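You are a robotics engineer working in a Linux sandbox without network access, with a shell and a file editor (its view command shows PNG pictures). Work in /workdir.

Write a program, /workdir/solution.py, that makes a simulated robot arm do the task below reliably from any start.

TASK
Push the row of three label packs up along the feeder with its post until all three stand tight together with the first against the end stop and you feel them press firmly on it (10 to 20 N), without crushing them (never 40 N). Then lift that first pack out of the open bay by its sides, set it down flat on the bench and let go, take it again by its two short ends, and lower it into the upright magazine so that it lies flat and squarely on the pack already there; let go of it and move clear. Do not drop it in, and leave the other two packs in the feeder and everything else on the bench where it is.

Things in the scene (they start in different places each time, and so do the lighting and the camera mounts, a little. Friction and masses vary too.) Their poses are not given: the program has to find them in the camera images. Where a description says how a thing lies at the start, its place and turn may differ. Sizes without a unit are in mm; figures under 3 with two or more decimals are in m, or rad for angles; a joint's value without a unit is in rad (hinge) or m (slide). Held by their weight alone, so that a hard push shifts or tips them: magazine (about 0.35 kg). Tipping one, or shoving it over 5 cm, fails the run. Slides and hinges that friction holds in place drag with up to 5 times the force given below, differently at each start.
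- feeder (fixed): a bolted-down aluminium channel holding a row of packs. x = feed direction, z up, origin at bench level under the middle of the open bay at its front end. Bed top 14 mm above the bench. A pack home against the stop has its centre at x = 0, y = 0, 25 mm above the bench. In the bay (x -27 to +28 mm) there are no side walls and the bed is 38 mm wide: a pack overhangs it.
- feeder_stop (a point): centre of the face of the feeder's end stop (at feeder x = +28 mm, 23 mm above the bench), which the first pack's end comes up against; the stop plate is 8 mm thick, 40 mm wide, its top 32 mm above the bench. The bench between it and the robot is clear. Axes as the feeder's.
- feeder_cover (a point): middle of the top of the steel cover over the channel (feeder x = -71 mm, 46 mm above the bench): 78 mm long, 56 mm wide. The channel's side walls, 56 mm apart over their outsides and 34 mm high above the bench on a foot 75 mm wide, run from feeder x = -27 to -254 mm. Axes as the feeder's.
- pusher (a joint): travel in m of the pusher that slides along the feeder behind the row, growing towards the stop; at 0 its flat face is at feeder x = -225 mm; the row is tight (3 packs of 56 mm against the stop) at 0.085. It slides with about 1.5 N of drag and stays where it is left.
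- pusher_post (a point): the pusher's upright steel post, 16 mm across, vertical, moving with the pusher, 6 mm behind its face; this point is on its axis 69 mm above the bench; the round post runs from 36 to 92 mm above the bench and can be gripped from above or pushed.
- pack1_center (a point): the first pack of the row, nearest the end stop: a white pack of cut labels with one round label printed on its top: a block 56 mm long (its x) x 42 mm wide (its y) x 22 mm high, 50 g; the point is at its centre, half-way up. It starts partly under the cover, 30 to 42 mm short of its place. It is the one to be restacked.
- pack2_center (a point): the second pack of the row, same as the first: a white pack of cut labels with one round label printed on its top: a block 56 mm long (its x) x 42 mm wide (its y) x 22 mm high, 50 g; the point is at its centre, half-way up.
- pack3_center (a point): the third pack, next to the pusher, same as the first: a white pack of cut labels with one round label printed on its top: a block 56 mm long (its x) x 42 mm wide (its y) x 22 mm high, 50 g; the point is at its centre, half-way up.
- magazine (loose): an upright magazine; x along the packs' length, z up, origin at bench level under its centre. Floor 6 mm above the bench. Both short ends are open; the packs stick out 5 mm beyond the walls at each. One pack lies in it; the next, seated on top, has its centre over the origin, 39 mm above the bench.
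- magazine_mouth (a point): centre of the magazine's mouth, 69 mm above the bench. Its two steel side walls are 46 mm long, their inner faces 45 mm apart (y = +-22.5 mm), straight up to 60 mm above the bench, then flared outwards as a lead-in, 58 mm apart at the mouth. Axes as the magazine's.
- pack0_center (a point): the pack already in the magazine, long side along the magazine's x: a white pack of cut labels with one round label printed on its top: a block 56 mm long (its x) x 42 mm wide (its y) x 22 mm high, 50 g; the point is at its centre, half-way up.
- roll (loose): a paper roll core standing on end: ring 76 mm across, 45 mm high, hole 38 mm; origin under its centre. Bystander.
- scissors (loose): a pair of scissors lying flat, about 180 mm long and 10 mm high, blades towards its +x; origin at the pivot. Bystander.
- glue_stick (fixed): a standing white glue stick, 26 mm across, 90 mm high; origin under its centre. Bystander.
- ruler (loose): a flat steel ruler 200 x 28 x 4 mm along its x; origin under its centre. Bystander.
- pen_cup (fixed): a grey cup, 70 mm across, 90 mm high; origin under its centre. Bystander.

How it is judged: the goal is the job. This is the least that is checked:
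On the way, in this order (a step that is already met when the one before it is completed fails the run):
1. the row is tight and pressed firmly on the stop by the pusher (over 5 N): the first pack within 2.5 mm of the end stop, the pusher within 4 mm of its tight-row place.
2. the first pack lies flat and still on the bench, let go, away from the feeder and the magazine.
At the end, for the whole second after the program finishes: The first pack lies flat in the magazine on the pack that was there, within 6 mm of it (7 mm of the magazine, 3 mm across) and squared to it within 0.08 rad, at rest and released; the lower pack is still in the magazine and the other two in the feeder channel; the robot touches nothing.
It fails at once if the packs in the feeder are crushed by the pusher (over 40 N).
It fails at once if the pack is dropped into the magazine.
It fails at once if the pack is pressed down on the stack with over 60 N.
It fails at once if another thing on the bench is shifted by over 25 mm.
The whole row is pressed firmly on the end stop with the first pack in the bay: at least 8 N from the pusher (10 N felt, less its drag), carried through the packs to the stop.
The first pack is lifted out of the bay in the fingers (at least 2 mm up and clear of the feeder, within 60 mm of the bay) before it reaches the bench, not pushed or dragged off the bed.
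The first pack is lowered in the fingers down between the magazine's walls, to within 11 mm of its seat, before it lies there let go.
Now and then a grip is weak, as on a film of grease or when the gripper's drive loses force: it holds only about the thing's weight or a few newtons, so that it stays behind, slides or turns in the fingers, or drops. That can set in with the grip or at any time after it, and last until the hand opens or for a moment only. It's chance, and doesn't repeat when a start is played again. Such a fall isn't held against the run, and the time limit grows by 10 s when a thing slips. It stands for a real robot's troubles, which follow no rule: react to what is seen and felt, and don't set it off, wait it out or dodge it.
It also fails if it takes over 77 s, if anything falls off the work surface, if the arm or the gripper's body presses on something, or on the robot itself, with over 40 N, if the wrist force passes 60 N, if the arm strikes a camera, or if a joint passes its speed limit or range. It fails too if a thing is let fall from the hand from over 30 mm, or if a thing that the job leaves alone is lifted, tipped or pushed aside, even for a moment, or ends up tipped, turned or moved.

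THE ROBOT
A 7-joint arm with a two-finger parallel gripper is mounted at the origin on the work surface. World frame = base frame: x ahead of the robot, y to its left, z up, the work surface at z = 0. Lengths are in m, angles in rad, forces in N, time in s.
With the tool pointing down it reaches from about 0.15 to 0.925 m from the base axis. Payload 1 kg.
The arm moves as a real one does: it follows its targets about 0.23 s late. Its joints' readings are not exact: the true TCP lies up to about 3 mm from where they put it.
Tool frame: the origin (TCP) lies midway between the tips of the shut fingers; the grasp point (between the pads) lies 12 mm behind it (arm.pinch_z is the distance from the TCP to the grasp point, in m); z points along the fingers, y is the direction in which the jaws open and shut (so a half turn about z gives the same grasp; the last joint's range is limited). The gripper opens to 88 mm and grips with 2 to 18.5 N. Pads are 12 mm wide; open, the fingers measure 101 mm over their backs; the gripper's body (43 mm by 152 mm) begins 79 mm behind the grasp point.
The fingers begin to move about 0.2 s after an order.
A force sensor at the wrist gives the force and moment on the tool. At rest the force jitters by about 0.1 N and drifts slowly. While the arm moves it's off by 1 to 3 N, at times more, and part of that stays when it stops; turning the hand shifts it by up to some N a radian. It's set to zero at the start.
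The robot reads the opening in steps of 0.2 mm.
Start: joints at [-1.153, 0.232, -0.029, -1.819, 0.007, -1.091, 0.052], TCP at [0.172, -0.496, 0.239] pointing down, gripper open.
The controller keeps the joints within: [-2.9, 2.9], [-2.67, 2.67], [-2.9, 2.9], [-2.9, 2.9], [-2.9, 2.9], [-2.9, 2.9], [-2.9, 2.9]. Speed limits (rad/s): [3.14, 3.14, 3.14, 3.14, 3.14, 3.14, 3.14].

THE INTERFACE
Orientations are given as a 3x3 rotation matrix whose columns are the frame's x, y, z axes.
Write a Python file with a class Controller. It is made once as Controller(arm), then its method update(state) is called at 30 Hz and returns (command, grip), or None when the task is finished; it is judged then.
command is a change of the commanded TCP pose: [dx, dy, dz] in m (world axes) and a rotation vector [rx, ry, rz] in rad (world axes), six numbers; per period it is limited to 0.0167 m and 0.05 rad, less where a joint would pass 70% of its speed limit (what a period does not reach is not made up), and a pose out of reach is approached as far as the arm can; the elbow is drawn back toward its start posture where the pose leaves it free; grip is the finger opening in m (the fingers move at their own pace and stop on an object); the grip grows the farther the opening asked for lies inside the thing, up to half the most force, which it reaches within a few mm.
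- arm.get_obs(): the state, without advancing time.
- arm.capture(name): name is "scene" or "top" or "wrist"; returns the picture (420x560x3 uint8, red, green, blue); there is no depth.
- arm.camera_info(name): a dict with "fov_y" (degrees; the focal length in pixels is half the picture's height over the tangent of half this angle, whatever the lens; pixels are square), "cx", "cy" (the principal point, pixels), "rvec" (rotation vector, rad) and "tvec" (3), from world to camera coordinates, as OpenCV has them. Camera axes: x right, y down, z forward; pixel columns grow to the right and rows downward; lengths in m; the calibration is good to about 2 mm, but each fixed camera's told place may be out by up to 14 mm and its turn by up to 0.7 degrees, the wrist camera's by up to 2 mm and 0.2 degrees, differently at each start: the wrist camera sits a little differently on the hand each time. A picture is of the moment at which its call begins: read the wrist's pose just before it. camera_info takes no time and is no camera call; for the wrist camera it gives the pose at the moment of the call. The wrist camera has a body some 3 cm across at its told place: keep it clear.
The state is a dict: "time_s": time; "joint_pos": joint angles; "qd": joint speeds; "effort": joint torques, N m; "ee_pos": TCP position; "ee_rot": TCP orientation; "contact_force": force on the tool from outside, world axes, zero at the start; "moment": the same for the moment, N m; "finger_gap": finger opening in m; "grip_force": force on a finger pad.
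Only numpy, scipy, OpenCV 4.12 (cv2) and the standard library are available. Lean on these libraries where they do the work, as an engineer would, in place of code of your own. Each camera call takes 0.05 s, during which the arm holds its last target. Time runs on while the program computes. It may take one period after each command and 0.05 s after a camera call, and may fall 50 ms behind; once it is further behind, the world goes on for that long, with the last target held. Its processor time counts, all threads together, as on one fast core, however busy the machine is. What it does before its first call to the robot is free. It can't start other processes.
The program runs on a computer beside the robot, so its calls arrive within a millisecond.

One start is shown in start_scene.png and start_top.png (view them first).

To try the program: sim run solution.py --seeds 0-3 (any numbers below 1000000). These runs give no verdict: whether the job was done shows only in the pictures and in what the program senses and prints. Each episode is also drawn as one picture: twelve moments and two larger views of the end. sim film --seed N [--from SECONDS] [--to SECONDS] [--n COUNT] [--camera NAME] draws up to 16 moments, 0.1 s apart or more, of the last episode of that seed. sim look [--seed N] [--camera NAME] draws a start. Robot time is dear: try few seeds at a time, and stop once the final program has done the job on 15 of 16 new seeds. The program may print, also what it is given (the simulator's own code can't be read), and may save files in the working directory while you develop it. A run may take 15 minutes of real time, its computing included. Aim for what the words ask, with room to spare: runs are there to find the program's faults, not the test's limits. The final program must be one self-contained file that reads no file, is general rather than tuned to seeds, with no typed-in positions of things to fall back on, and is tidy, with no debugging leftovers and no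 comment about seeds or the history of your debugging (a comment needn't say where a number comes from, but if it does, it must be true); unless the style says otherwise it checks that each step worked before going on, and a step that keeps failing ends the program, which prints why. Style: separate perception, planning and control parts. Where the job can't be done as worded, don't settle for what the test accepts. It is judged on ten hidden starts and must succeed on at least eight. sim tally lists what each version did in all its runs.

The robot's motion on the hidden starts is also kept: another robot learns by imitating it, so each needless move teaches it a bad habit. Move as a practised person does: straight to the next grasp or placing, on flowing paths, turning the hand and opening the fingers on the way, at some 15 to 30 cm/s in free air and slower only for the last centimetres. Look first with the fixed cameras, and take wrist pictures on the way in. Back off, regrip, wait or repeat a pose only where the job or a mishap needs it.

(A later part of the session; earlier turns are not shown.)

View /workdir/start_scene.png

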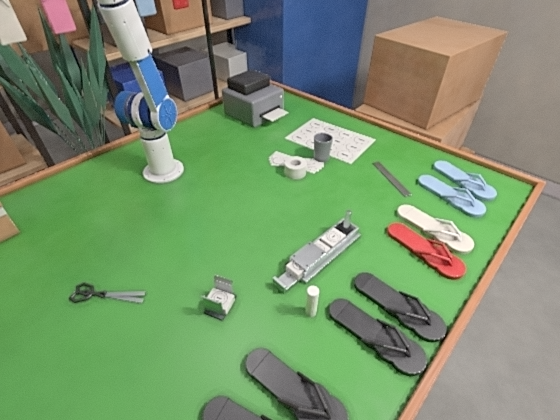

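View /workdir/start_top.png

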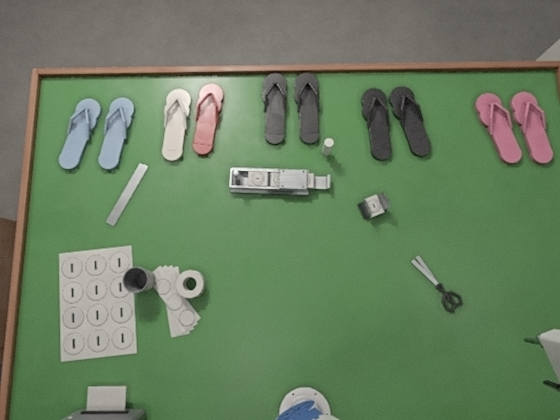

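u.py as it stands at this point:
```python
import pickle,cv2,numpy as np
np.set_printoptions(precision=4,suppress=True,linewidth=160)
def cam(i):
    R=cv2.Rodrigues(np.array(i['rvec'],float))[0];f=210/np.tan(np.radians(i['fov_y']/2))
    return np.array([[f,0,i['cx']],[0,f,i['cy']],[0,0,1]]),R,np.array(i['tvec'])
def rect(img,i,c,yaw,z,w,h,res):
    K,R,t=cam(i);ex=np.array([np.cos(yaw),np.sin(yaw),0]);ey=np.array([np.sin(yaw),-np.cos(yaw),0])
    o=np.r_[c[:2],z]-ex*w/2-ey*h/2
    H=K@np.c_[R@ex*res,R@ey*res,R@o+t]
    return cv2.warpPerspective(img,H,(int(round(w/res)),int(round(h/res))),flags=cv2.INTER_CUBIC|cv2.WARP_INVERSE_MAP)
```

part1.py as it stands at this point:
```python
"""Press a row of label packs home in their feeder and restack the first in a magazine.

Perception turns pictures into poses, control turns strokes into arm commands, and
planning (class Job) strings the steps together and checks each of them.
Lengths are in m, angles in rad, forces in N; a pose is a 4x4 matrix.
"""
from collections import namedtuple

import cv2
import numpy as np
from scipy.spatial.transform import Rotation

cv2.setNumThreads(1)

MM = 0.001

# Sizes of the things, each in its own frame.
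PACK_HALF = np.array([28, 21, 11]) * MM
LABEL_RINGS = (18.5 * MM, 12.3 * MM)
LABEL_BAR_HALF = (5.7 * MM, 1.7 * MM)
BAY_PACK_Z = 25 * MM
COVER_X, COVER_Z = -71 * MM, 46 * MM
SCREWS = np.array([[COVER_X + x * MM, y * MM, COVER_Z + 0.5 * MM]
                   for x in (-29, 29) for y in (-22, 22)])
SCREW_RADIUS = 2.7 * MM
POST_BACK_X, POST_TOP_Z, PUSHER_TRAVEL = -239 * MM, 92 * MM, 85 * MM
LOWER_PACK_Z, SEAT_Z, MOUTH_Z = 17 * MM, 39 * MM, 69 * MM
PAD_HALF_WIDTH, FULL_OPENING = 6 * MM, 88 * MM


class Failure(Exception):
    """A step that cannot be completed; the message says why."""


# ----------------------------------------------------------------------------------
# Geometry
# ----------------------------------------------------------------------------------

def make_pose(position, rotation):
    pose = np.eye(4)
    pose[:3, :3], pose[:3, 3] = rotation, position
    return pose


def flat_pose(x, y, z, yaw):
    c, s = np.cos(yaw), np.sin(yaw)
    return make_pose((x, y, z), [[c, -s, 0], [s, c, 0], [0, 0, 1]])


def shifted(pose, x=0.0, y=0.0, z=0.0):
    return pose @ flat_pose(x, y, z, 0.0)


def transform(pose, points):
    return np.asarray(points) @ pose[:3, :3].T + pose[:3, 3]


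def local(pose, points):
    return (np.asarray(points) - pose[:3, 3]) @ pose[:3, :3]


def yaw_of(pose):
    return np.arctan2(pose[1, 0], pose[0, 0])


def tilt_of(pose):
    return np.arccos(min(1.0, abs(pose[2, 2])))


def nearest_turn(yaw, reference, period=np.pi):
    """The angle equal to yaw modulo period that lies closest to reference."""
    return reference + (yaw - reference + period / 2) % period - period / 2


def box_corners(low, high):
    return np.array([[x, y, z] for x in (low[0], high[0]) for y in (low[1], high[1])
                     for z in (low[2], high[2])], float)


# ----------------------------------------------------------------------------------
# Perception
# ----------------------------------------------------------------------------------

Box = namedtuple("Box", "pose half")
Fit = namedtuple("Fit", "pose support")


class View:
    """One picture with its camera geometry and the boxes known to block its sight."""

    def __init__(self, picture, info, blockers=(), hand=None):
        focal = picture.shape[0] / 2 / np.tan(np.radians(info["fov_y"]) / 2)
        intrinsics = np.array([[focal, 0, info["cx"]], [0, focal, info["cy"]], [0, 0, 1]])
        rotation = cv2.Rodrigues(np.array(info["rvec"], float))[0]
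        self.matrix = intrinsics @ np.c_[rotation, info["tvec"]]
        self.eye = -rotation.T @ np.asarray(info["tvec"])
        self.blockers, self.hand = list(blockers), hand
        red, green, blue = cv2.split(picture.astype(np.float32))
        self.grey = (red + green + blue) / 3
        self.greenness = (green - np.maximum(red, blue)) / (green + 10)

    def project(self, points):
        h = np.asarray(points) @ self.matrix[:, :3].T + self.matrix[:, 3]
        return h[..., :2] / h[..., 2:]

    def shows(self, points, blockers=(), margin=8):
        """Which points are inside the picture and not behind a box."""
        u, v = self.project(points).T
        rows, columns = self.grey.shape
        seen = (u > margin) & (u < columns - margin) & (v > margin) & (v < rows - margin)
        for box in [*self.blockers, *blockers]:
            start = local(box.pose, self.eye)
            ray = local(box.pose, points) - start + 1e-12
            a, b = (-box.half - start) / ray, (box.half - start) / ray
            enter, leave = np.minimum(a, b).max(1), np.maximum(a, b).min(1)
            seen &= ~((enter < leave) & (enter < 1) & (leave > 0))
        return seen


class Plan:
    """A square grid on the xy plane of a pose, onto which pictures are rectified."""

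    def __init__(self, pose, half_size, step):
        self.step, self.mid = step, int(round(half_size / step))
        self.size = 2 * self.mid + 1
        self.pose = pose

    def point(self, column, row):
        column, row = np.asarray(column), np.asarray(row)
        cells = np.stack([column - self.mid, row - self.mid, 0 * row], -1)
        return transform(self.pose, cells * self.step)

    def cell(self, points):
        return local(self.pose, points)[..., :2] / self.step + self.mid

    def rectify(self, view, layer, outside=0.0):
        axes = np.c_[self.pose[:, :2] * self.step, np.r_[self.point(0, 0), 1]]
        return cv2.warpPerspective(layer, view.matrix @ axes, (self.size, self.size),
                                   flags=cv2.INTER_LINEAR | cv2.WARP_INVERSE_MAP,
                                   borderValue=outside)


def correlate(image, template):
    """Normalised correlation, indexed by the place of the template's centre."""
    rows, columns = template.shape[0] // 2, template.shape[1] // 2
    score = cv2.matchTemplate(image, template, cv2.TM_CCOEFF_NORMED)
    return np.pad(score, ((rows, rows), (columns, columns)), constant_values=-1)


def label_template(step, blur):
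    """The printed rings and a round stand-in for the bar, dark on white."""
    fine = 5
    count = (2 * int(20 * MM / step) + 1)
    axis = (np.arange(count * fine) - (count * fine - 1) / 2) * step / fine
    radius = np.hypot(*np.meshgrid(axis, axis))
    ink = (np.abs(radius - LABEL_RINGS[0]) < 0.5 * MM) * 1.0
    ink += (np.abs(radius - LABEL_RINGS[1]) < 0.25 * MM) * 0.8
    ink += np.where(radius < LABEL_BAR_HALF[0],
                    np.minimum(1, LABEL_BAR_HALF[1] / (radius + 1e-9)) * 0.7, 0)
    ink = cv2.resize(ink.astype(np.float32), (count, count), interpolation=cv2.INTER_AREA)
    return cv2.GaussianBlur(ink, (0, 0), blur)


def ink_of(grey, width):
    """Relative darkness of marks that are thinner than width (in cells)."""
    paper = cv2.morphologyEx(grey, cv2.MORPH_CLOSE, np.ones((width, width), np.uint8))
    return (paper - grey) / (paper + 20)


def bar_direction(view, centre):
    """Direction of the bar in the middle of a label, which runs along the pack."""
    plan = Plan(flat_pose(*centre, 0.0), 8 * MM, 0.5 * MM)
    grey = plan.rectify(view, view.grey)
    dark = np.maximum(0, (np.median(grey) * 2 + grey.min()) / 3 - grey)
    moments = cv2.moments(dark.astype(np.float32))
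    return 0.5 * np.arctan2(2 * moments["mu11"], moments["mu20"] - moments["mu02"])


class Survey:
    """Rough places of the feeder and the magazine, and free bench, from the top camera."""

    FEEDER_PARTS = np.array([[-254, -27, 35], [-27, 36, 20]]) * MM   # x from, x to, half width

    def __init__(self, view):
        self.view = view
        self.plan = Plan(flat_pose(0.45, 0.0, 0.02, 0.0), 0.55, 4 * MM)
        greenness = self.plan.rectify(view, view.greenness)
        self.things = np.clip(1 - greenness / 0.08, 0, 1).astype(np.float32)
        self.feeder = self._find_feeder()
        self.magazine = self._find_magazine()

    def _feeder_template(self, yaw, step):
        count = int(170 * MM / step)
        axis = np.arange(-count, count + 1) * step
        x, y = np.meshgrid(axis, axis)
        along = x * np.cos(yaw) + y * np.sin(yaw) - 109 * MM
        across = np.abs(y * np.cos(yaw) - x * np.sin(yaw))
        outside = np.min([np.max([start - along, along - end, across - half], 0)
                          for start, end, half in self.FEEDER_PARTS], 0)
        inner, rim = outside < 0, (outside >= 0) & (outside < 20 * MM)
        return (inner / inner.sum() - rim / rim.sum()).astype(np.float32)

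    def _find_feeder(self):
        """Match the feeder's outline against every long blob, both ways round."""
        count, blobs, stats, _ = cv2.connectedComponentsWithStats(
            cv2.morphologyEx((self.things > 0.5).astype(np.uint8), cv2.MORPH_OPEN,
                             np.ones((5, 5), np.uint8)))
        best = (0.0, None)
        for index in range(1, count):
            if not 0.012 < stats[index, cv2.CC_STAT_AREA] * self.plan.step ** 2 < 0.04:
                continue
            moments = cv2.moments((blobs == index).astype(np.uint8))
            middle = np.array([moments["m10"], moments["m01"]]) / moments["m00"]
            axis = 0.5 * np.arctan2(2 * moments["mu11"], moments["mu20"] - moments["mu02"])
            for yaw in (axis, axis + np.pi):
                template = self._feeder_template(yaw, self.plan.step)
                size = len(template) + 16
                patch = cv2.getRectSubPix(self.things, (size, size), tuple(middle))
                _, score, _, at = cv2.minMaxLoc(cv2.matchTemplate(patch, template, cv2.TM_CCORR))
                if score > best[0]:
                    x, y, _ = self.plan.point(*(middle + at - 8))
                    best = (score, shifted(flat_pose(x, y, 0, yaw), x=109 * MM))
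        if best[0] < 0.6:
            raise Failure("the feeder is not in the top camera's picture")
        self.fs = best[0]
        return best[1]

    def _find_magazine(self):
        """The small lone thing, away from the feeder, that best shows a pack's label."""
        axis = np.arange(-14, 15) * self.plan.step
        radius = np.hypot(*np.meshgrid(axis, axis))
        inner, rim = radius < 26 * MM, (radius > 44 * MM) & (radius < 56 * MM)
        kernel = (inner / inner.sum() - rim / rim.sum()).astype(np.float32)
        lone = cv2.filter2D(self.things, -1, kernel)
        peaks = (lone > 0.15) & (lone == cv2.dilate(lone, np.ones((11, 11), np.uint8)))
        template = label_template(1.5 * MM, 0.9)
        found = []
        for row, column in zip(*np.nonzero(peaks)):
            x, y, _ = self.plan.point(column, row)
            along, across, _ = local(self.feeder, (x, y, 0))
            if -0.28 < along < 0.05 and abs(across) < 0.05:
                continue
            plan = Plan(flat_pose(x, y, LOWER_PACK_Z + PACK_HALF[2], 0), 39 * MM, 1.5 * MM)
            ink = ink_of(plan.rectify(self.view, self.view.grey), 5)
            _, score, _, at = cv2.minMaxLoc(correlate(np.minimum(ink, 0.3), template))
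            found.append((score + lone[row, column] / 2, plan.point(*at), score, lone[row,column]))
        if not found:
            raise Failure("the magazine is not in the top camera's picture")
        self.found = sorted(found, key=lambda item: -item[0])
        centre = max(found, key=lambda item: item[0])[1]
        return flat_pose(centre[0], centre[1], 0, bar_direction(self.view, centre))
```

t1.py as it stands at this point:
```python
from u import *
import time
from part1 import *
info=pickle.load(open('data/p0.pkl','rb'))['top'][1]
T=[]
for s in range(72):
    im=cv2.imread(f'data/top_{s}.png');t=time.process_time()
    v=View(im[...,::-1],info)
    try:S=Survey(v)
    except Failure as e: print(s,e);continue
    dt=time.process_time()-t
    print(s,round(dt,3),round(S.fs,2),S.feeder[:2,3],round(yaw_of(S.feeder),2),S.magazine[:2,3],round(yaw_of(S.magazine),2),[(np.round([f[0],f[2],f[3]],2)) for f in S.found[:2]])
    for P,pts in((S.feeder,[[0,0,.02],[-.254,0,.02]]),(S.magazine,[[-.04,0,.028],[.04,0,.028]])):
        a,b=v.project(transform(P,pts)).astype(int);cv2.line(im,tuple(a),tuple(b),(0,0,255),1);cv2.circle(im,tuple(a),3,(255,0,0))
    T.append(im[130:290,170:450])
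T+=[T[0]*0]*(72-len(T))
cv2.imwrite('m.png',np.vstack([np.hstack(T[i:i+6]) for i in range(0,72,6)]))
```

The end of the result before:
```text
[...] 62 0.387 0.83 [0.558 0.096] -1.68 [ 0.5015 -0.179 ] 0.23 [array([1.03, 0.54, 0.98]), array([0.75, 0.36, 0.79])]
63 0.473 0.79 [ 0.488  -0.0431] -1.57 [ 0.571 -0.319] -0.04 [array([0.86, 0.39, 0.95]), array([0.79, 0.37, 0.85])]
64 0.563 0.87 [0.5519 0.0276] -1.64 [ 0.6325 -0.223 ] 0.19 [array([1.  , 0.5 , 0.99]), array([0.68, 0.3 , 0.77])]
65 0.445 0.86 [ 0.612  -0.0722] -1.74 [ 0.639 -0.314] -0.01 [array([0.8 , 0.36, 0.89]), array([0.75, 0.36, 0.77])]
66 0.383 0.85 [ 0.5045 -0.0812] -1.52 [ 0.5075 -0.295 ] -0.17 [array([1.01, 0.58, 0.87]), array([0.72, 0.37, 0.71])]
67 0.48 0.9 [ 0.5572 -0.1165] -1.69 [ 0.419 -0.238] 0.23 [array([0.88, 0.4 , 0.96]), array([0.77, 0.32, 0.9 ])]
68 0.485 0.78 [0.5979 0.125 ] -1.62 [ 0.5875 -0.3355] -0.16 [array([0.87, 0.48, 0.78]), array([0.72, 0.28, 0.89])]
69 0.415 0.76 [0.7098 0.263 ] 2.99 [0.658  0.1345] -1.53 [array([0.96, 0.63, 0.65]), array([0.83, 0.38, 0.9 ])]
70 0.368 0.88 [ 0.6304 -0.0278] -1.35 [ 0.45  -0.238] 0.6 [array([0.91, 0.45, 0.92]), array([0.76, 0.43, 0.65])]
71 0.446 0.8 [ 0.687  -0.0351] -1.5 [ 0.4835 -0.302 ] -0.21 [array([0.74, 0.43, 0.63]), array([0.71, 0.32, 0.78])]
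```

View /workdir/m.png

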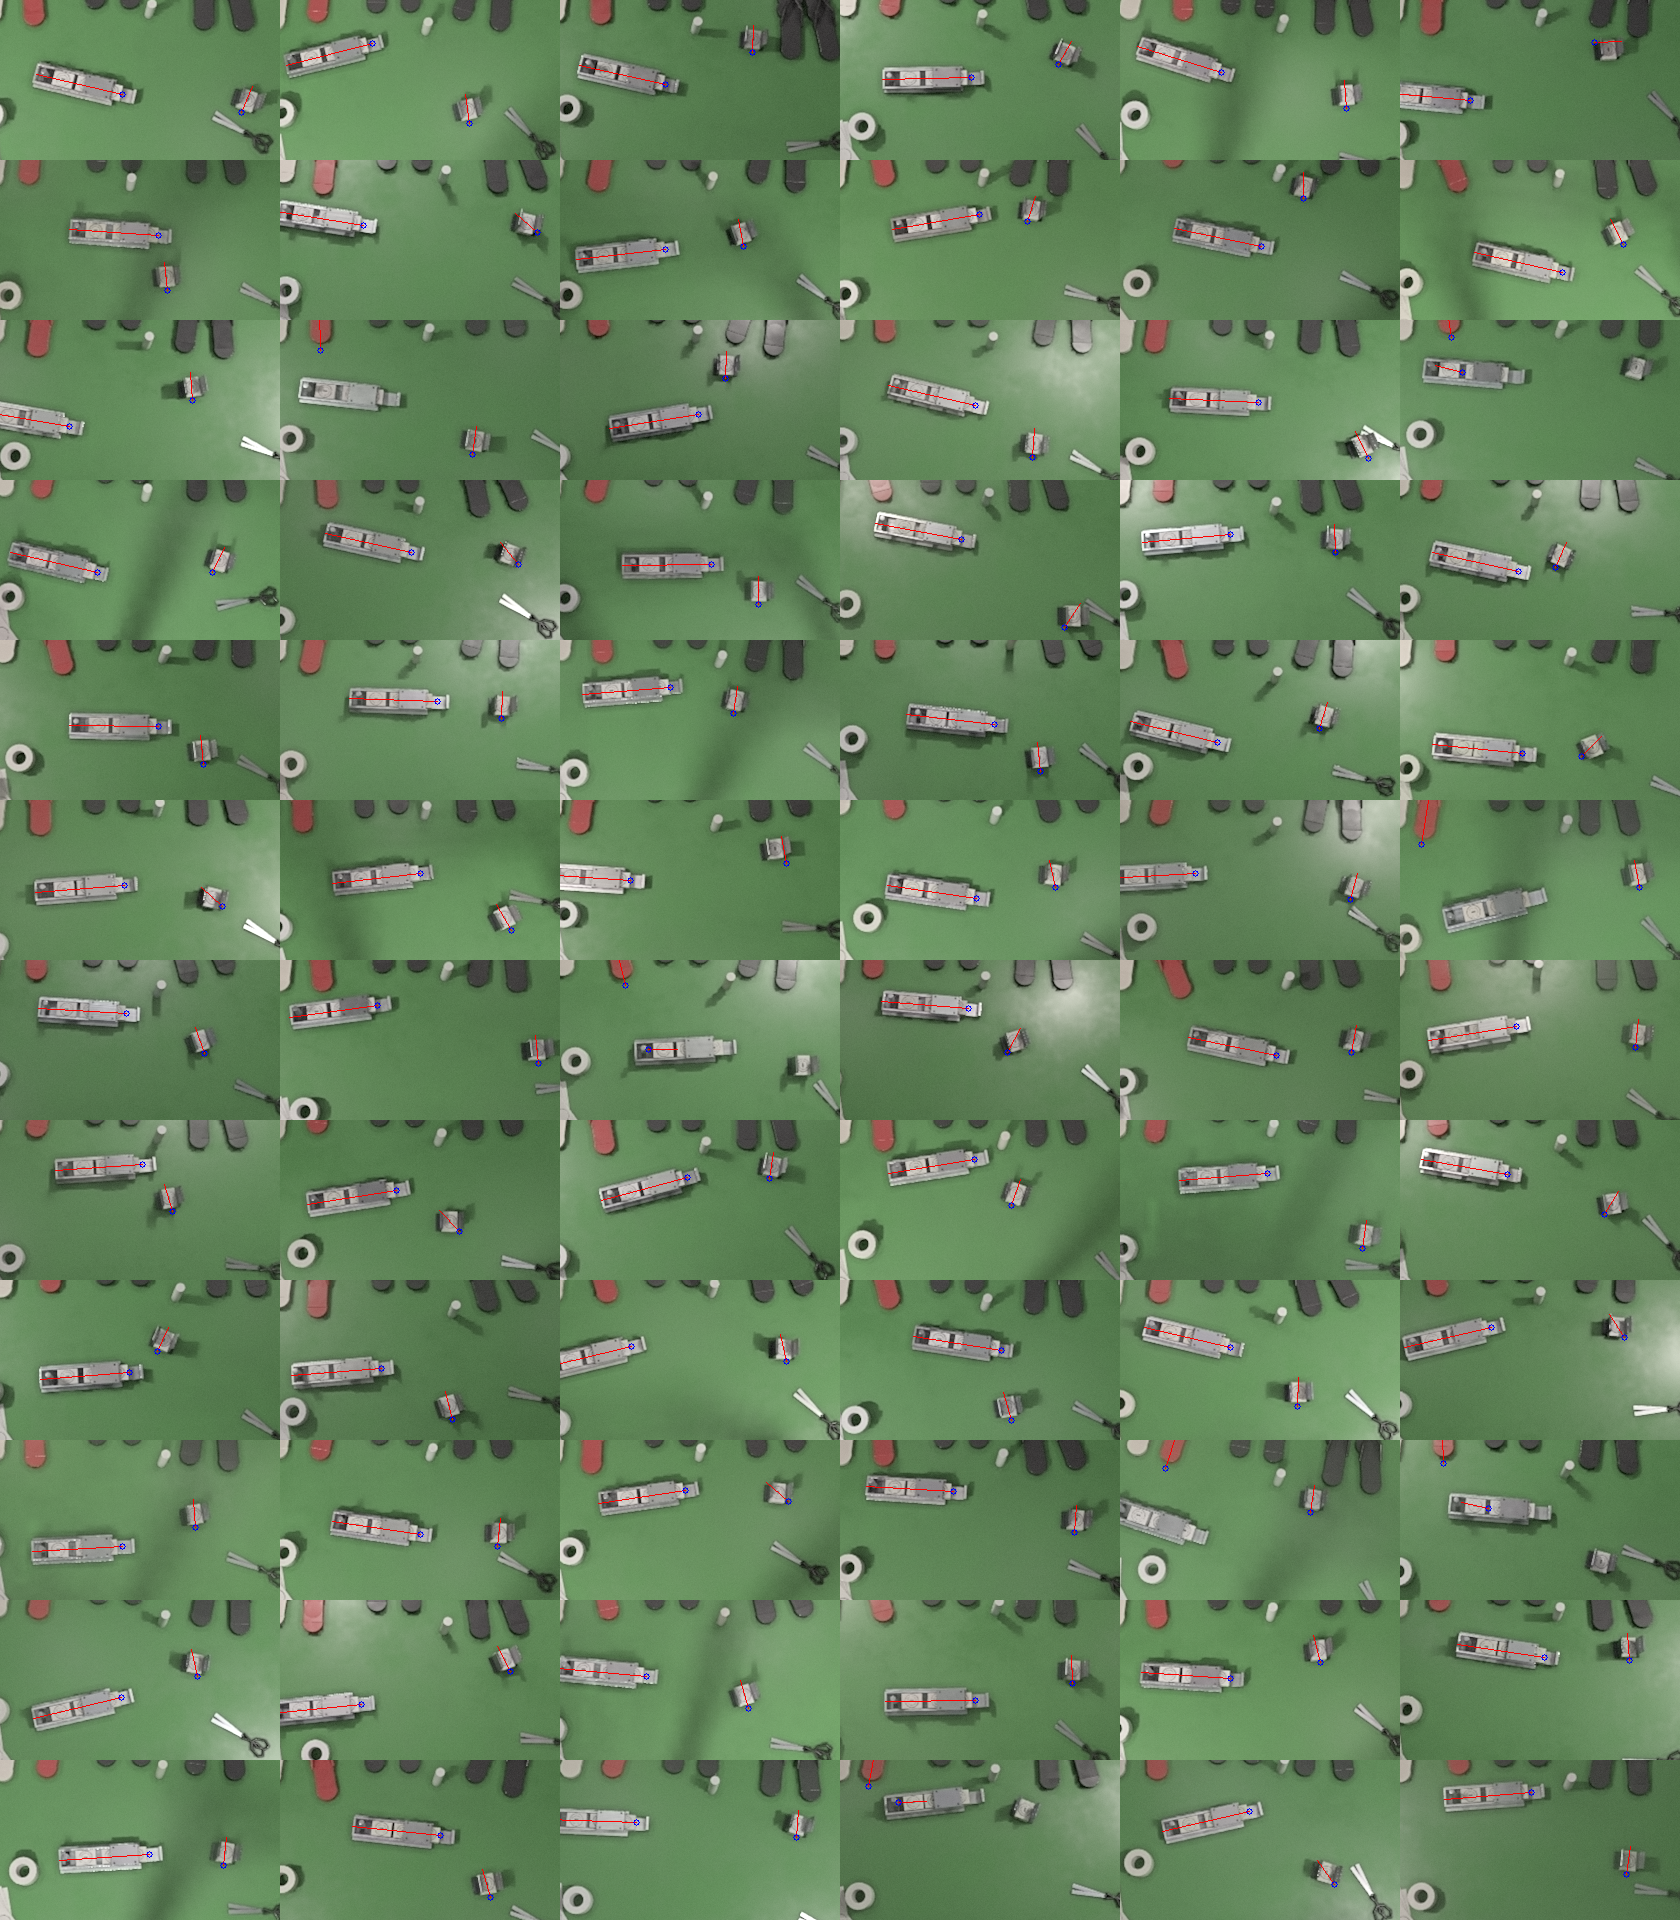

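```bash
cd /workdir; python3 - <<'E'
s=open('part1.py').read()
a=s.index('class Plan:');b=s.index('def correlate')
s=s[:a]+'''class Plan:
    """A grid on the xy plane of a pose, onto which pictures are rectified."""

    def __init__(self, pose, half_size, step):
        self.pose, self.step = pose, step
        self.mid = np.round(np.broadcast_to(half_size, 2) / step).astype(int)

    def point(self, cell):
        return transform(self.pose, np.r_[(np.asarray(cell) - self.mid) * self.step, 0])

    def grid(self):
        """The x and the y of every cell, in the plan's own frame."""
        return np.meshgrid(*(np.arange(-n, n + 1) * self.step for n in self.mid))

    def rectify(self, view, layer):
        axes = np.c_[self.pose[:, :2] * self.step, np.r_[self.point((0, 0)), 1]]
        return cv2.warpPerspective(layer, view.matrix @ axes, tuple(2 * self.mid + 1),
                                   flags=cv2.INTER_LINEAR | cv2.WARP_INVERSE_MAP)


'''+s[b:]
s=s.replace('''        self.greenness = (green - np.maximum(red, blue)) / (green + 10)
''','''        self.greenness = (green - np.maximum(red, blue)) / (green + 10)
''')
a=s.index('class Survey:')
s=s[:a]+'''def best_label(view, plane, reach, step):
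    """Score and centre of the best label within reach of a pose, on its xy plane."""
    plan = Plan(plane, np.asarray(reach) + 20 * MM, step)
    ink = ink_of(plan.rectify(view, view.grey), 2 * int(3 * MM / step) + 1)
    ink = cv2.GaussianBlur(np.minimum(ink, 0.3), (0, 0), 0.6)
    _, score, _, cell = cv2.minMaxLoc(correlate(ink, label_template(step)))
    return score, plan.point(cell)


def outline_template(half_size, step, rectangles):
    """1 inside the rectangles (x from, x to, half width) and 0 outside."""
    x, y = Plan(np.eye(4), half_size, step).grid()
    outside = np.min([np.max([start - x, x - end, np.abs(y) - half], 0)
                      for start, end, half in np.array(rectangles) * MM], 0)
    return np.clip(0.5 - outside / step, 0, 1).astype(np.float32)


class Survey:
    """Rough places of the feeder and the magazine, and the free bench, seen from the top."""

    STEP = 3 * MM
    FEEDER_MIDDLE = -109 * MM

    def __init__(self, view):
        self.view = view
        self.things = np.clip(1 - view.greenness / 0.08, 0, 1)
        self.plan = Plan(flat_pose(0.45, 0.0, 0.02, 0.0), (0.42, 0.6), 4 * MM)
        self.chart = self.plan.rectify(view, self.things)
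        self.feeder = self._find_feeder()
        self.magazine = self._find_magazine()

    def _match(self, centre, yaw, layers):
        """Best summed correlation of (layer, template) pairs near a place, and where."""
        half = np.array(layers[0][1].shape[::-1]) // 2 * self.STEP
        plan = Plan(flat_pose(*centre, yaw), half + 21 * MM, self.STEP)
        total = sum(correlate(plan.rectify(self.view, layer), template)
                    for layer, template in layers)
        _, score, _, cell = cv2.minMaxLoc(total)
        return score, flat_pose(*plan.point(cell)[:2], 0.0, yaw)

    def _find_feeder(self):
        """The long blob with the feeder's outline and a label where the last pack lies."""
        outline = outline_template((0.165, 0.054), self.STEP, [(-145, 82, 33), (82, 145, 21)])
        solid = cv2.morphologyEx((self.chart > 0.5).astype(np.uint8), cv2.MORPH_OPEN,
                                 np.ones((5, 5), np.uint8))
        found = []
        for contour in cv2.findContours(solid, cv2.RETR_LIST, cv2.CHAIN_APPROX_SIMPLE)[0]:
            moments = cv2.moments(contour)
            if not 0.010 < moments["m00"] * self.plan.step ** 2 < 0.04:
                continue
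            x, y, _ = self.plan.point(np.array([moments["m10"], moments["m01"]]) / moments["m00"])
            for yaw in long_axis(moments) + np.array([0, np.pi]):
                score, middle = self._match((x, y, 0.025), yaw, [(self.things, outline)])
                pose = shifted(middle, x=-self.FEEDER_MIDDLE)
                last_pack = shifted(pose, x=-170 * MM, z=BAY_PACK_Z + PACK_HALF[2])
                label = best_label(self.view, last_pack, (30 * MM, 12 * MM), 1.5 * MM)[0]
                found.append((score + label, pose))
        self.ff = sorted(f[0] for f in found)[::-1]
        return best_of(found, 1.0, "the top camera does not show the feeder")

    def _find_magazine(self):
        """The small lone thing that looks most like a white pack between two walls."""
        radius = np.hypot(*Plan(np.eye(4), 56 * MM, self.plan.step).grid())
        inner, rim = radius < 26 * MM, (radius > 44 * MM) & (radius < 56 * MM)
        lone = cv2.filter2D(self.chart, -1, inner / inner.sum() - rim / rim.sum())
        peaks = (lone > 0.3) & (lone == cv2.dilate(lone, np.ones((11, 11), np.uint8)))
        layers = [(self.things, outline_template(0.051, self.STEP, [(-29, 29, 22), (-24, 24, 36)])),
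                  (self.things * self.view.grey, outline_template(0.051, self.STEP, [(-28, 28, 20)]))]
        top = LOWER_PACK_Z + PACK_HALF[2]
        found = []
        for cell in np.argwhere(peaks)[:, ::-1]:
            x, y, _ = self.plan.point(cell)
            along, across, _ = local(self.feeder, (x, y, 0))
            if -0.28 < along < 0.05 and abs(across) < 0.05:
                continue
            if self._match((x, y, top), 0.0, layers)[0] < 0.9:
                continue
            score, pose = max((self._match((x, y, top), yaw, layers)
                               for yaw in np.radians(np.arange(-90, 90, 10))), key=lambda m: m[0])
            label = best_label(self.view, shifted(pose, z=top), 9 * MM, 1.5 * MM)[0]
            found.append((score + label, pose))
        self.found = sorted(f[0] for f in found)[::-1]
        return best_of(found, 1.3, "the top camera does not show the magazine")
'''
s=s.replace('''def label_template(step, blur):''','''@lru_cache
def label_template(step):''').replace("(0, 0), blur)","(0, 0), 1.0)").replace("import namedtuple\n","import namedtuple\nfrom functools import lru_cache\n")
s=s.replace('''    moments = cv2.moments(dark.astype(np.float32))
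    return 0.5 * np.arctan2(2 * moments["mu11"], moments["mu20"] - moments["mu02"])
''','''    return long_axis(cv2.moments(dark.astype(np.float32)))
''').replace('''def bar_direction''','''def long_axis(moments):
    return 0.5 * np.arctan2(2 * moments["mu11"], moments["mu20"] - moments["mu02"])


def best_of(scored, least, complaint):
    score, item = max(scored, key=lambda pair: pair[0], default=(-np.inf, None))
    if score < least:
        raise Failure(complaint)
    return item


def bar_direction''')
open('part1.py','w').write(s)
t=open('t1.py').read()
t=t.replace("round(S.fs,2)","np.round(S.ff[:2],2)").replace("[(np.round([f[0],f[2],f[3]],2)) for f in S.found[:2]]","np.round(S.found[:3],2)")
open('t1.py','w').write(t)
E
OMP_NUM_THREADS=1 OPENBLAS_NUM_THREADS=1 python3 t1.py
```

View /workdir/m.png

```text
0 2.751 [1.57 1.26] [ 0.506  -0.0057] -1.81 [ 0.4824 -0.3573] -0.52 [2.23 1.68 1.65]
1 2.786 [1.52 1.08] [0.6532 0.0769] -1.33 [ 0.4615 -0.189 ] 0.17 [2.24 1.61 1.52]
2 3.104 [1.51 1.09] [0.5358 0.0425] -1.8 [ 0.663  -0.2115] -0.17 [2.07 1.66 1.6 ]
3 2.65 [1.59 1.11] [ 0.5538 -0.0316] -1.55 [ 0.6192 -0.303 ] -0.35 [2.12 1.7  1.62]
4 2.613 [1.61 1.15] [0.568  0.0513] -1.89 [ 0.499 -0.302] 0.0 [2.32 1.69 1.57]
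5 2.383 [1.68 1.09] [0.4877 0.1373] -1.68 [ 0.631 -0.257] 0.0 [1.98 1.56 1.55]
6 2.499 [1.64 1.28] [ 0.5582 -0.1096] -1.65 [ 0.442 -0.128] 0.0 [2.36 1.57 1.57]
7 2.499 [1.52 1.04] [0.5917 0.1012] -1.74 [ 0.5882 -0.3642] -0.35 [2.06 1.77 1.6 ]
8 2.226 [1.58 1.24] [0.5213 0.0426] -1.47 [ 0.5639 -0.1744] 0.35 [2.36 1.62 1.56]
9 2.845 [1.6  1.08] [ 0.6179 -0.0564] -1.41 [ 0.631  -0.2075] -0.17 [2.4  1.63 1.62]
10 2.274 [1.57 1.18] [ 0.5281 -0.0607] -1.79 [ 0.7032 -0.187 ] -0.35 [2.38 1.58 1.57]
11 2.11 [1.55 1.02] [ 0.4534 -0.1151] -1.81 [ 0.5651 -0.2794] 0.35 [2.26 1.57 1.52]
12 2.325 [1.64 1.1 ] [0.4732 0.1415] -1.75 [ 0.581  -0.2061] 0.17 [2.15 1.62 1.59]
13 1.939 [1.6  0.96] [0.5516 0.0349] -1.69 [ 0.427  -0.2075] -0.17 [2.19 1.57 1.53]
14 2.74 [1.61 1.22] [ 0.5053 -0.0518] -1.42 [ 0.647 -0.136] 0.0 [2.38 1.63 1.6 ]
15 2.355 [1.65 1.12] [ 0.5297 -0.0442] -1.82 [ 0.419  -0.2021] -0.17 [2.38 1.66 1.61]
16 2.134 [1.6  1.16] [ 0.5362 -0.0548] -1.63 [ 0.4149 -0.3355] 0.35 [1.92 1.58 1.57]
17 2.212 [1.57 1.1 ] [0.6172 0.0214] -1.66 [ 0.6344 -0.3363] -0.35 [2.31 1.56 1.52]
18 2.144 [1.56 1.24] [0.5126 0.0674] -1.81 [ 0.5412 -0.2813] -0.35 [2.4  1.61 1.58]
19 2.649 [1.61 1.12] [ 0.5698 -0.0311] -1.8 [ 0.5584 -0.3093] -0.52 [2.23 1.64 1.59]
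20 2.264 [1.57 1.19] [ 0.5325 -0.0872] -1.57 [ 0.455  -0.2181] -0.17 [2.19 1.51 1.51]
21 2.667 [1.65 1.14] [ 0.6076 -0.0043] -1.78 [ 0.385 -0.31 ] 0.0 [2.28 1.64 1.6 ]
22 2.292 [1.65 1.21] [0.6214 0.0284] -1.49 [ 0.603 -0.273] 0.0 [2.21 1.54 1.53]
23 2.545 [1.58 1.19] [0.515  0.0057] -1.8 [ 0.5554 -0.1145] -0.52 [2.32 1.62 1.52]
24 2.475 [1.57 1.07] [ 0.5272 -0.1073] -1.59 [ 0.458 -0.229] 0.0 [2.04 1.56 1.53]
25 1.833 [1.63 1.11] [ 0.595  -0.1083] -1.62 [ 0.5841 -0.2936] -0.17 [2.28 1.67 1.59]
26 2.253 [1.6  1.15] [0.6413 0.0237] -1.5 [ 0.601  -0.1588] -0.35 [2.4  1.65 1.61]
27 2.175 [1.52 1.23] [ 0.5313 -0.1009] -1.69 [ 0.435 -0.221] 0.0 [2.33 1.76 1.68]
28 2.371 [1.64 1.13] [0.4824 0.0606] -1.82 [ 0.555  -0.2372] -0.35 [2.41 1.65 1.58]
29 2.454 [1.73 1.16] [ 0.4499 -0.0067] -1.68 [ 0.467  -0.2028] 0.35 [2.39 1.58 1.57]
30 2.519 [1.68 1.26] [ 0.5318 -0.011 ] -1.5 [ 0.4916 -0.2565] -0.17 [2.32 1.62 1.59]
31 2.394 [1.57 1.18] [ 0.5664 -0.0592] -1.47 [ 0.4365 -0.2894] 0.52 [2.27 1.57 1.55]
32 1.953 [1.59 1.11] [0.5457 0.1385] -1.65 [ 0.6345 -0.2776] 0.17 [2.03 1.62 1.55]
33 2.034 [1.6  1.21] [ 0.4955 -0.0438] -1.72 [ 0.559  -0.2661] -0.17 [2.27 1.65 1.61]
34 2.552 [1.6  1.13] [0.5648 0.1268] -1.52 [ 0.5212 -0.3213] -0.35 [2.34 1.61 1.59]
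35 1.869 [1.65 1.11] [ 0.4927 -0.0335] -1.35 [ 0.559 -0.337] 0.0 [2.23 1.57 1.55]
36 2.242 [1.59 1.13] [ 0.6225 -0.0195] -1.65 [ 0.542  -0.2306] 0.17 [2.27 1.57 1.55]
37 2.438 [1.56 1.08] [0.6508 0.0617] -1.44 [ 0.514 -0.387] 0.0 [1.99 1.57 1.57]
38 2.219 [1.58 1.24] [ 0.5263 -0.1232] -1.51 [ 0.47  -0.345] 0.0 [2.15 1.64 1.58]
39 2.542 [1.55 1.09] [ 0.6368 -0.0287] -1.67 [ 0.541  -0.1541] 0.17 [2.17 1.64 1.62]
40 2.427 [1.67 1.13] [ 0.5022 -0.1032] -1.78 [ 0.5402 -0.3242] -0.35 [2.26 1.61 1.54]
41 2.407 [1.68 1.22] [0.5884 0.0097] -1.41 [ 0.5561 -0.3376] -0.17 [2.28 1.59 1.57]
42 2.189 [1.66 1.05] [ 0.6474 -0.0674] -1.51 [ 0.5495 -0.137 ] 0.17 [2.28 1.68 1.52]
43 2.339 [1.71 1.13] [0.5765 0.0115] -1.42 [ 0.483 -0.137] 0.0 [2.45 1.57 1.55]
44 2.621 [1.61 1.18] [ 0.6104 -0.0226] -1.31 [ 0.6392 -0.267 ] -0.35 [2.03 1.62 1.54]
45 2.643 [1.55 1.12] [ 0.6677 -0.0479] -1.42 [ 0.5632 -0.159 ] -0.35 [2.47 1.64 1.55]
46 1.785 [1.61 1.2 ] [ 0.6217 -0.0794] -1.5 [ 0.4412 -0.3493] -0.35 [2.21 1.56 1.52]
47 1.864 [1.66 1.13] [0.624  0.0354] -1.76 [ 0.531 -0.262] 0.0 [2.39 1.63 1.62]
48 2.228 [1.57 1.11] [ 0.5114 -0.0257] -1.5 [ 0.6002 -0.1242] -0.35 [2.34 1.8  1.69]
49 2.342 [1.6  1.14] [0.5238 0.0549] -1.5 [ 0.4168 -0.135 ] 0.35 [2.36 1.69 1.63]
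50 2.382 [1.59 1.06] [0.5875 0.1355] -1.34 [ 0.574 -0.297] 0.0 [2.28 1.56 1.55]
51 2.233 [1.62 1.21] [ 0.5752 -0.1172] -1.74 [ 0.4135 -0.129 ] 0.17 [2.03 1.57 1.54]
52 2.551 [1.61 1.13] [0.5831 0.0295] -1.82 [ 0.454 -0.16 ] 0.0 [2.33 1.65 1.56]
53 2.035 [1.62 1.09] [0.643  0.0809] -1.35 [ 0.6396 -0.2805] -0.17 [2.1  1.69 1.58]
54 2.254 [1.63 1.08] [ 0.4712 -0.0038] -1.53 [ 0.5615 -0.213 ] 0.17 [2.29 1.64 1.57]
55 2.15 [1.56 1.06] [ 0.5056 -0.0555] -1.73 [ 0.506 -0.278] 0.0 [2.36 1.63 1.58]
56 2.459 [1.6  1.03] [ 0.634  -0.0206] -1.43 [ 0.6201 -0.2816] -0.17 [2.39 1.55 1.51]
57 2.252 [1.65 1.16] [0.6289 0.014 ] -1.64 [ 0.543  -0.3301] -0.17 [2.32 1.61 1.54]
58 2.907 [1.51 1.25] [0.502  0.1257] -1.91 [ 0.6036 -0.2085] -0.17 [2.41 1.63 1.62]
59 2.604 [1.61 1.12] [ 0.5654 -0.0514] -1.69 [ 0.4232 -0.223 ] -0.35 [2.17 1.77 1.66]
60 2.182 [1.61 1.3 ] [ 0.4946 -0.0025] -1.36 [ 0.5916 -0.2125] -0.17 [2.38 1.61 1.6 ]
61 2.71 [1.67 1.09] [0.48   0.1073] -1.48 [ 0.6025 -0.3056] 0.17 [2.23 1.68 1.62]
62 2.366 [1.64 1.18] [0.5606 0.0973] -1.68 [ 0.5025 -0.1816] 0.17 [2.36 1.59 1.57]
63 2.508 [1.65 1.16] [ 0.4879 -0.0404] -1.57 [ 0.571 -0.322] 0.0 [2.11 1.59 1.58]
64 2.473 [1.57 1.23] [0.5511 0.0281] -1.64 [ 0.631 -0.226] 0.0 [2.3  1.65 1.57]
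65 2.03 [1.72 1.3 ] [ 0.6137 -0.0704] -1.74 [ 0.639 -0.314] 0.0 [2.07 1.65 1.64]
66 2.488 [1.57 1.13] [ 0.5051 -0.0807] -1.52 [ 0.5052 -0.2973] -0.35 [2.3  1.66 1.57]
67 2.423 [1.57 1.15] [ 0.5555 -0.1189] -1.69 [ 0.419 -0.241] 0.0 [2.12 1.67 1.64]
68 2.504 [1.67 1.29] [0.5975 0.1256] -1.62 [ 0.5842 -0.3362] -0.35 [2.26 1.63 1.54]
69 2.354 [1.57 1.12] [ 0.673  -0.0344] -1.46 [ 0.6322 -0.1842] -0.35 [2.33 1.64 1.63]
70 2.361 [1.65 1.16] [ 0.6295 -0.0294] -1.35 [ 0.4492 -0.2373] -0.35 [2.16 1.58 1.55]
71 2.349 [1.63 1.04] [ 0.688 -0.036] -1.5 [ 0.483  -0.3021] -0.17 [2.01 1.66 1.52]
```

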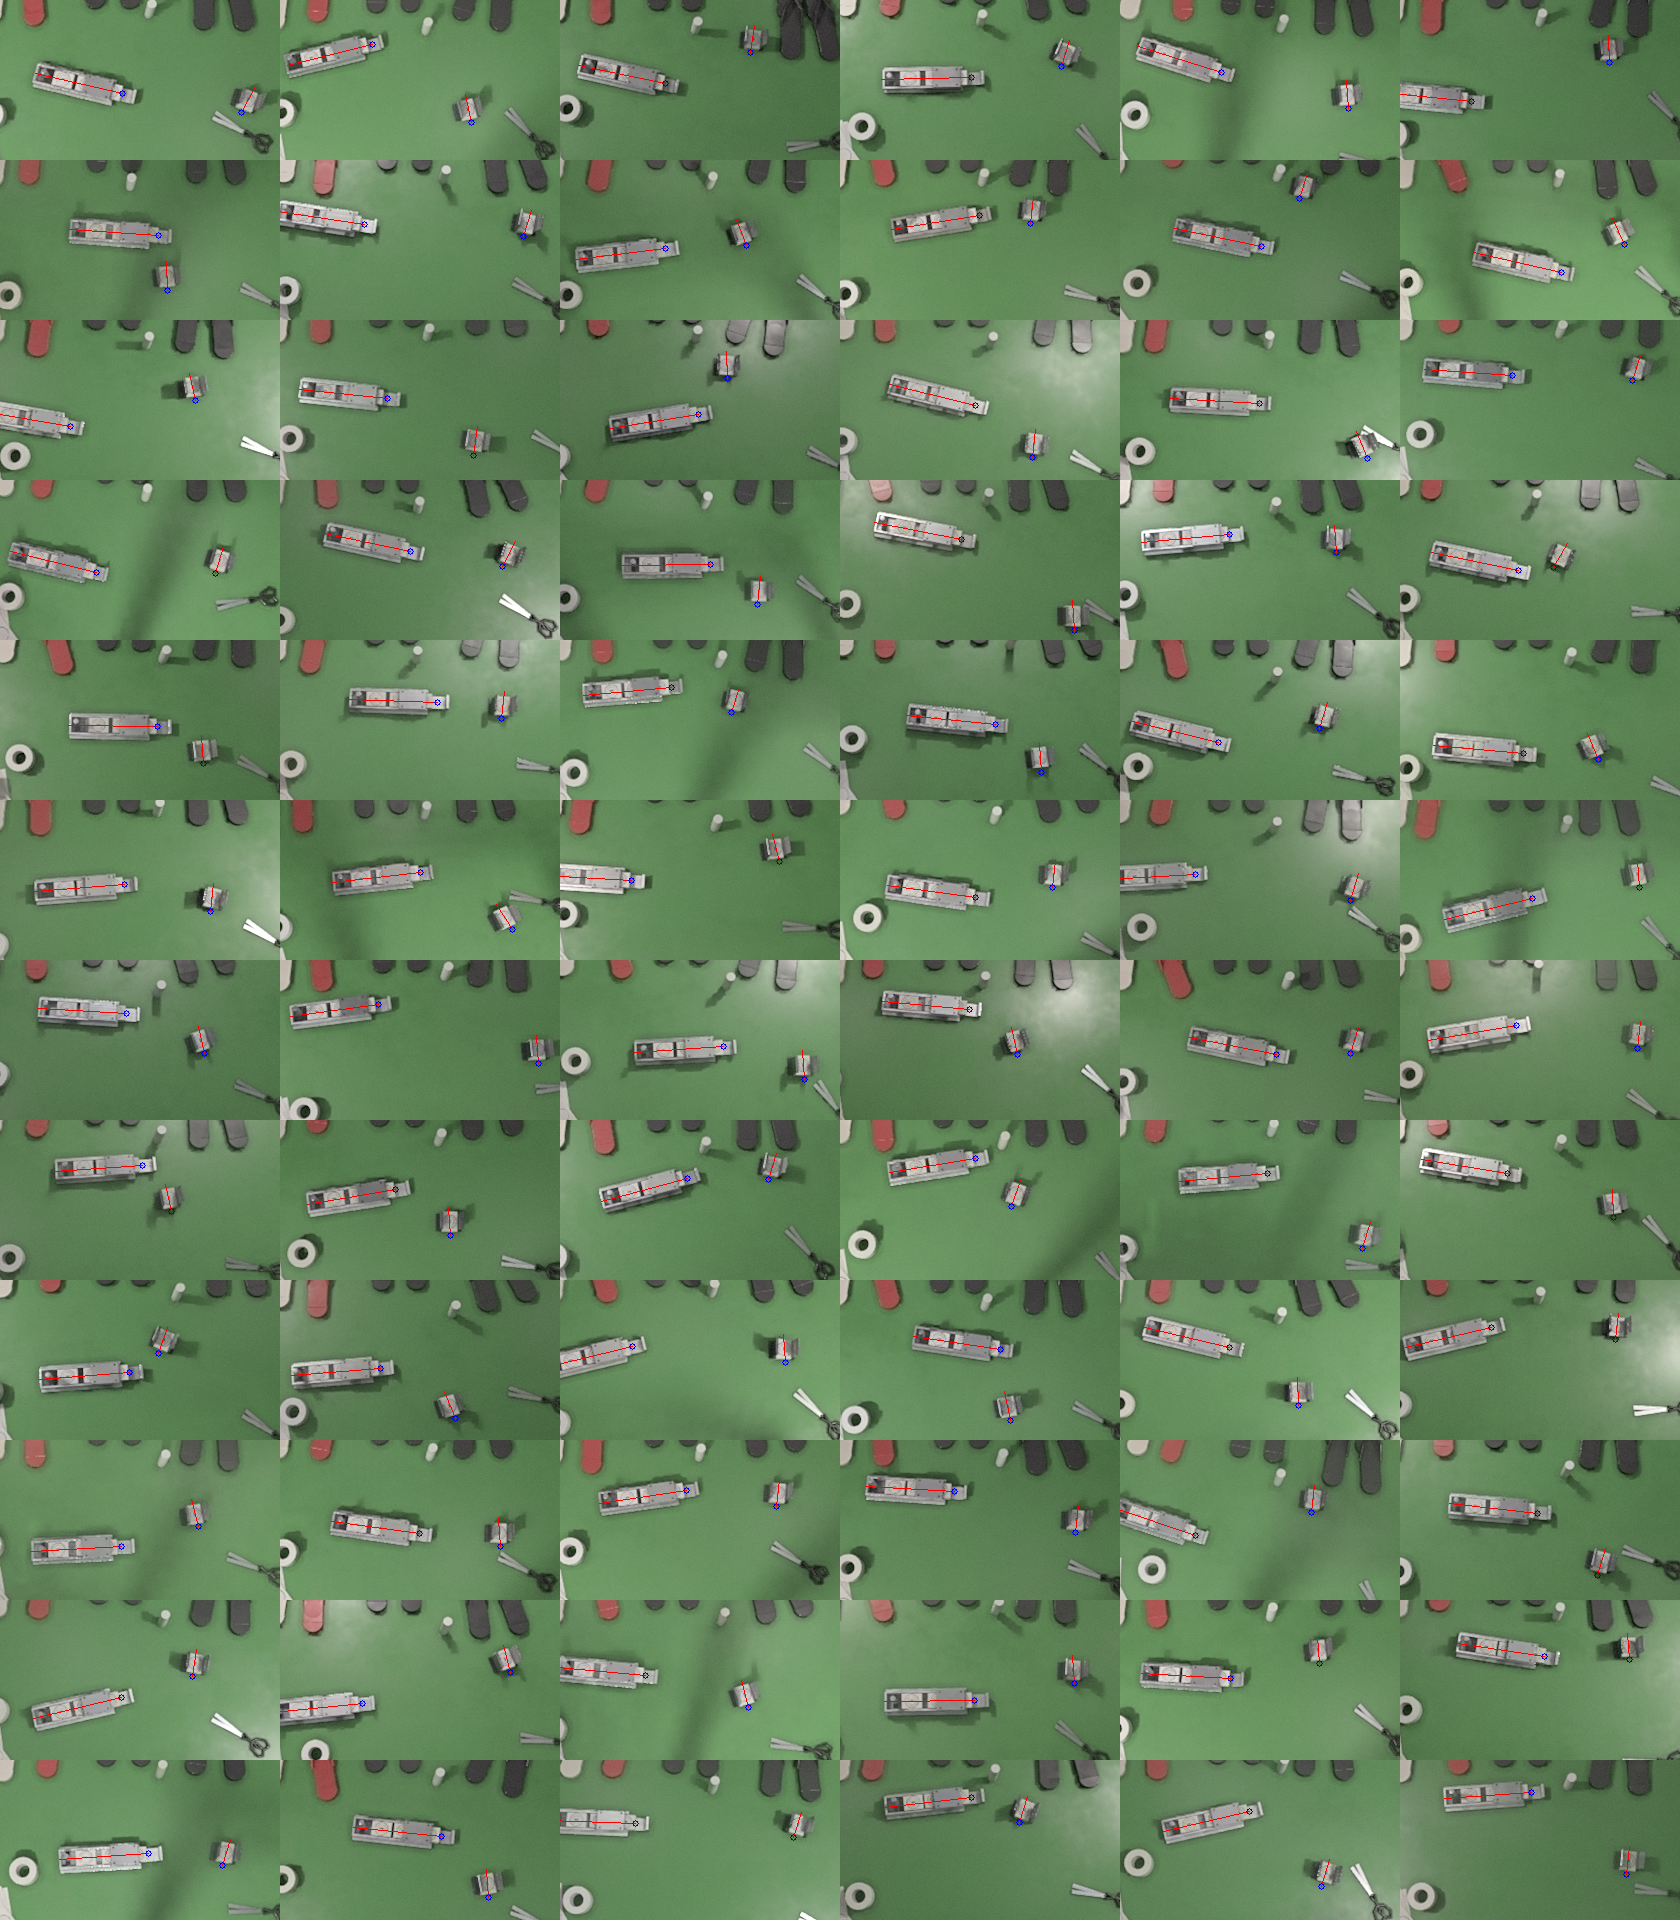

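```bash
cd /workdir; cat > t2.py <<'E'
from u import *
import cProfile,pstats
from part1 import *
info=pickle.load(open('data/p0.pkl','rb'))['top'][1]
im=cv2.imread(f'data/top_3.png')
cProfile.run('Survey(View(im[...,::-1],info))','/tmp/p');pstats.Stats('/tmp/p').sort_stats('tottime').print_stats(8)
E
python3 t2.py | tail -16; python3 -c "
import cv2;print(cv2.getBuildInformation())" | grep -iE "baseline|dispatch|ipp|parallel"
```

```text
         163863 function calls in 2.804 seconds

   Ordered by: internal time
   List reduced from 128 to 8 due to restriction <8>

   ncalls  tottime  percall  cumtime  percall filename:lineno(function)
     1081    2.369    0.002    2.369    0.002 {matchTemplate}
     1082    0.065    0.000    0.065    0.000 {warpPerspective}
     1082    0.022    0.000    0.159    0.000 /workdir/part1.py:135(rectify)
        1    0.016    0.016    0.016    0.016 {filter2D}
      527    0.014    0.000    2.687    0.005 /workdir/part1.py:219(_match)


    Baseline:                    SSE SSE2 SSE3
    Dispatched code generation:  SSE4_1 SSE4_2 AVX FP16 AVX2 AVX512_SKX
    Linker flags (Release):      -Wl,--exclude-libs,libippicv.a -Wl,--exclude-libs,libippiw.a -L/ffmpeg_build/lib  -Wl,--gc-sections -Wl,--as-needed -Wl,--no-undefined  
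    Linker flags (Debug):        -Wl,--exclude-libs,libippicv.a -Wl,--exclude-libs,libippiw.a -L/ffmpeg_build/lib  -Wl,--gc-sections -Wl,--as-needed -Wl,--no-undefined  
    3rdparty dependencies:       libprotobuf ade ittnotify libjpeg-turbo libwebp libtiff libopenjp2 IlmImf ipphal ippiw ippicv
  Parallel framework:            pthreads
    Intel IPP:                   2022.1.0 [2022.1.0]
           at:                   /io/_skbuild/linux-x86_64-3.9/cmake-build/3rdparty/ippicv/ippicv_lnx/icv
    Intel IPP IW:                sources (2022.1.0)
              at:                /io/_skbuild/linux-x86_64-3.9/cmake-build/3rdparty/ippicv/ippicv_lnx/iw
    Custom HAL:                  YES (ipp (ver 0.0.1))
```

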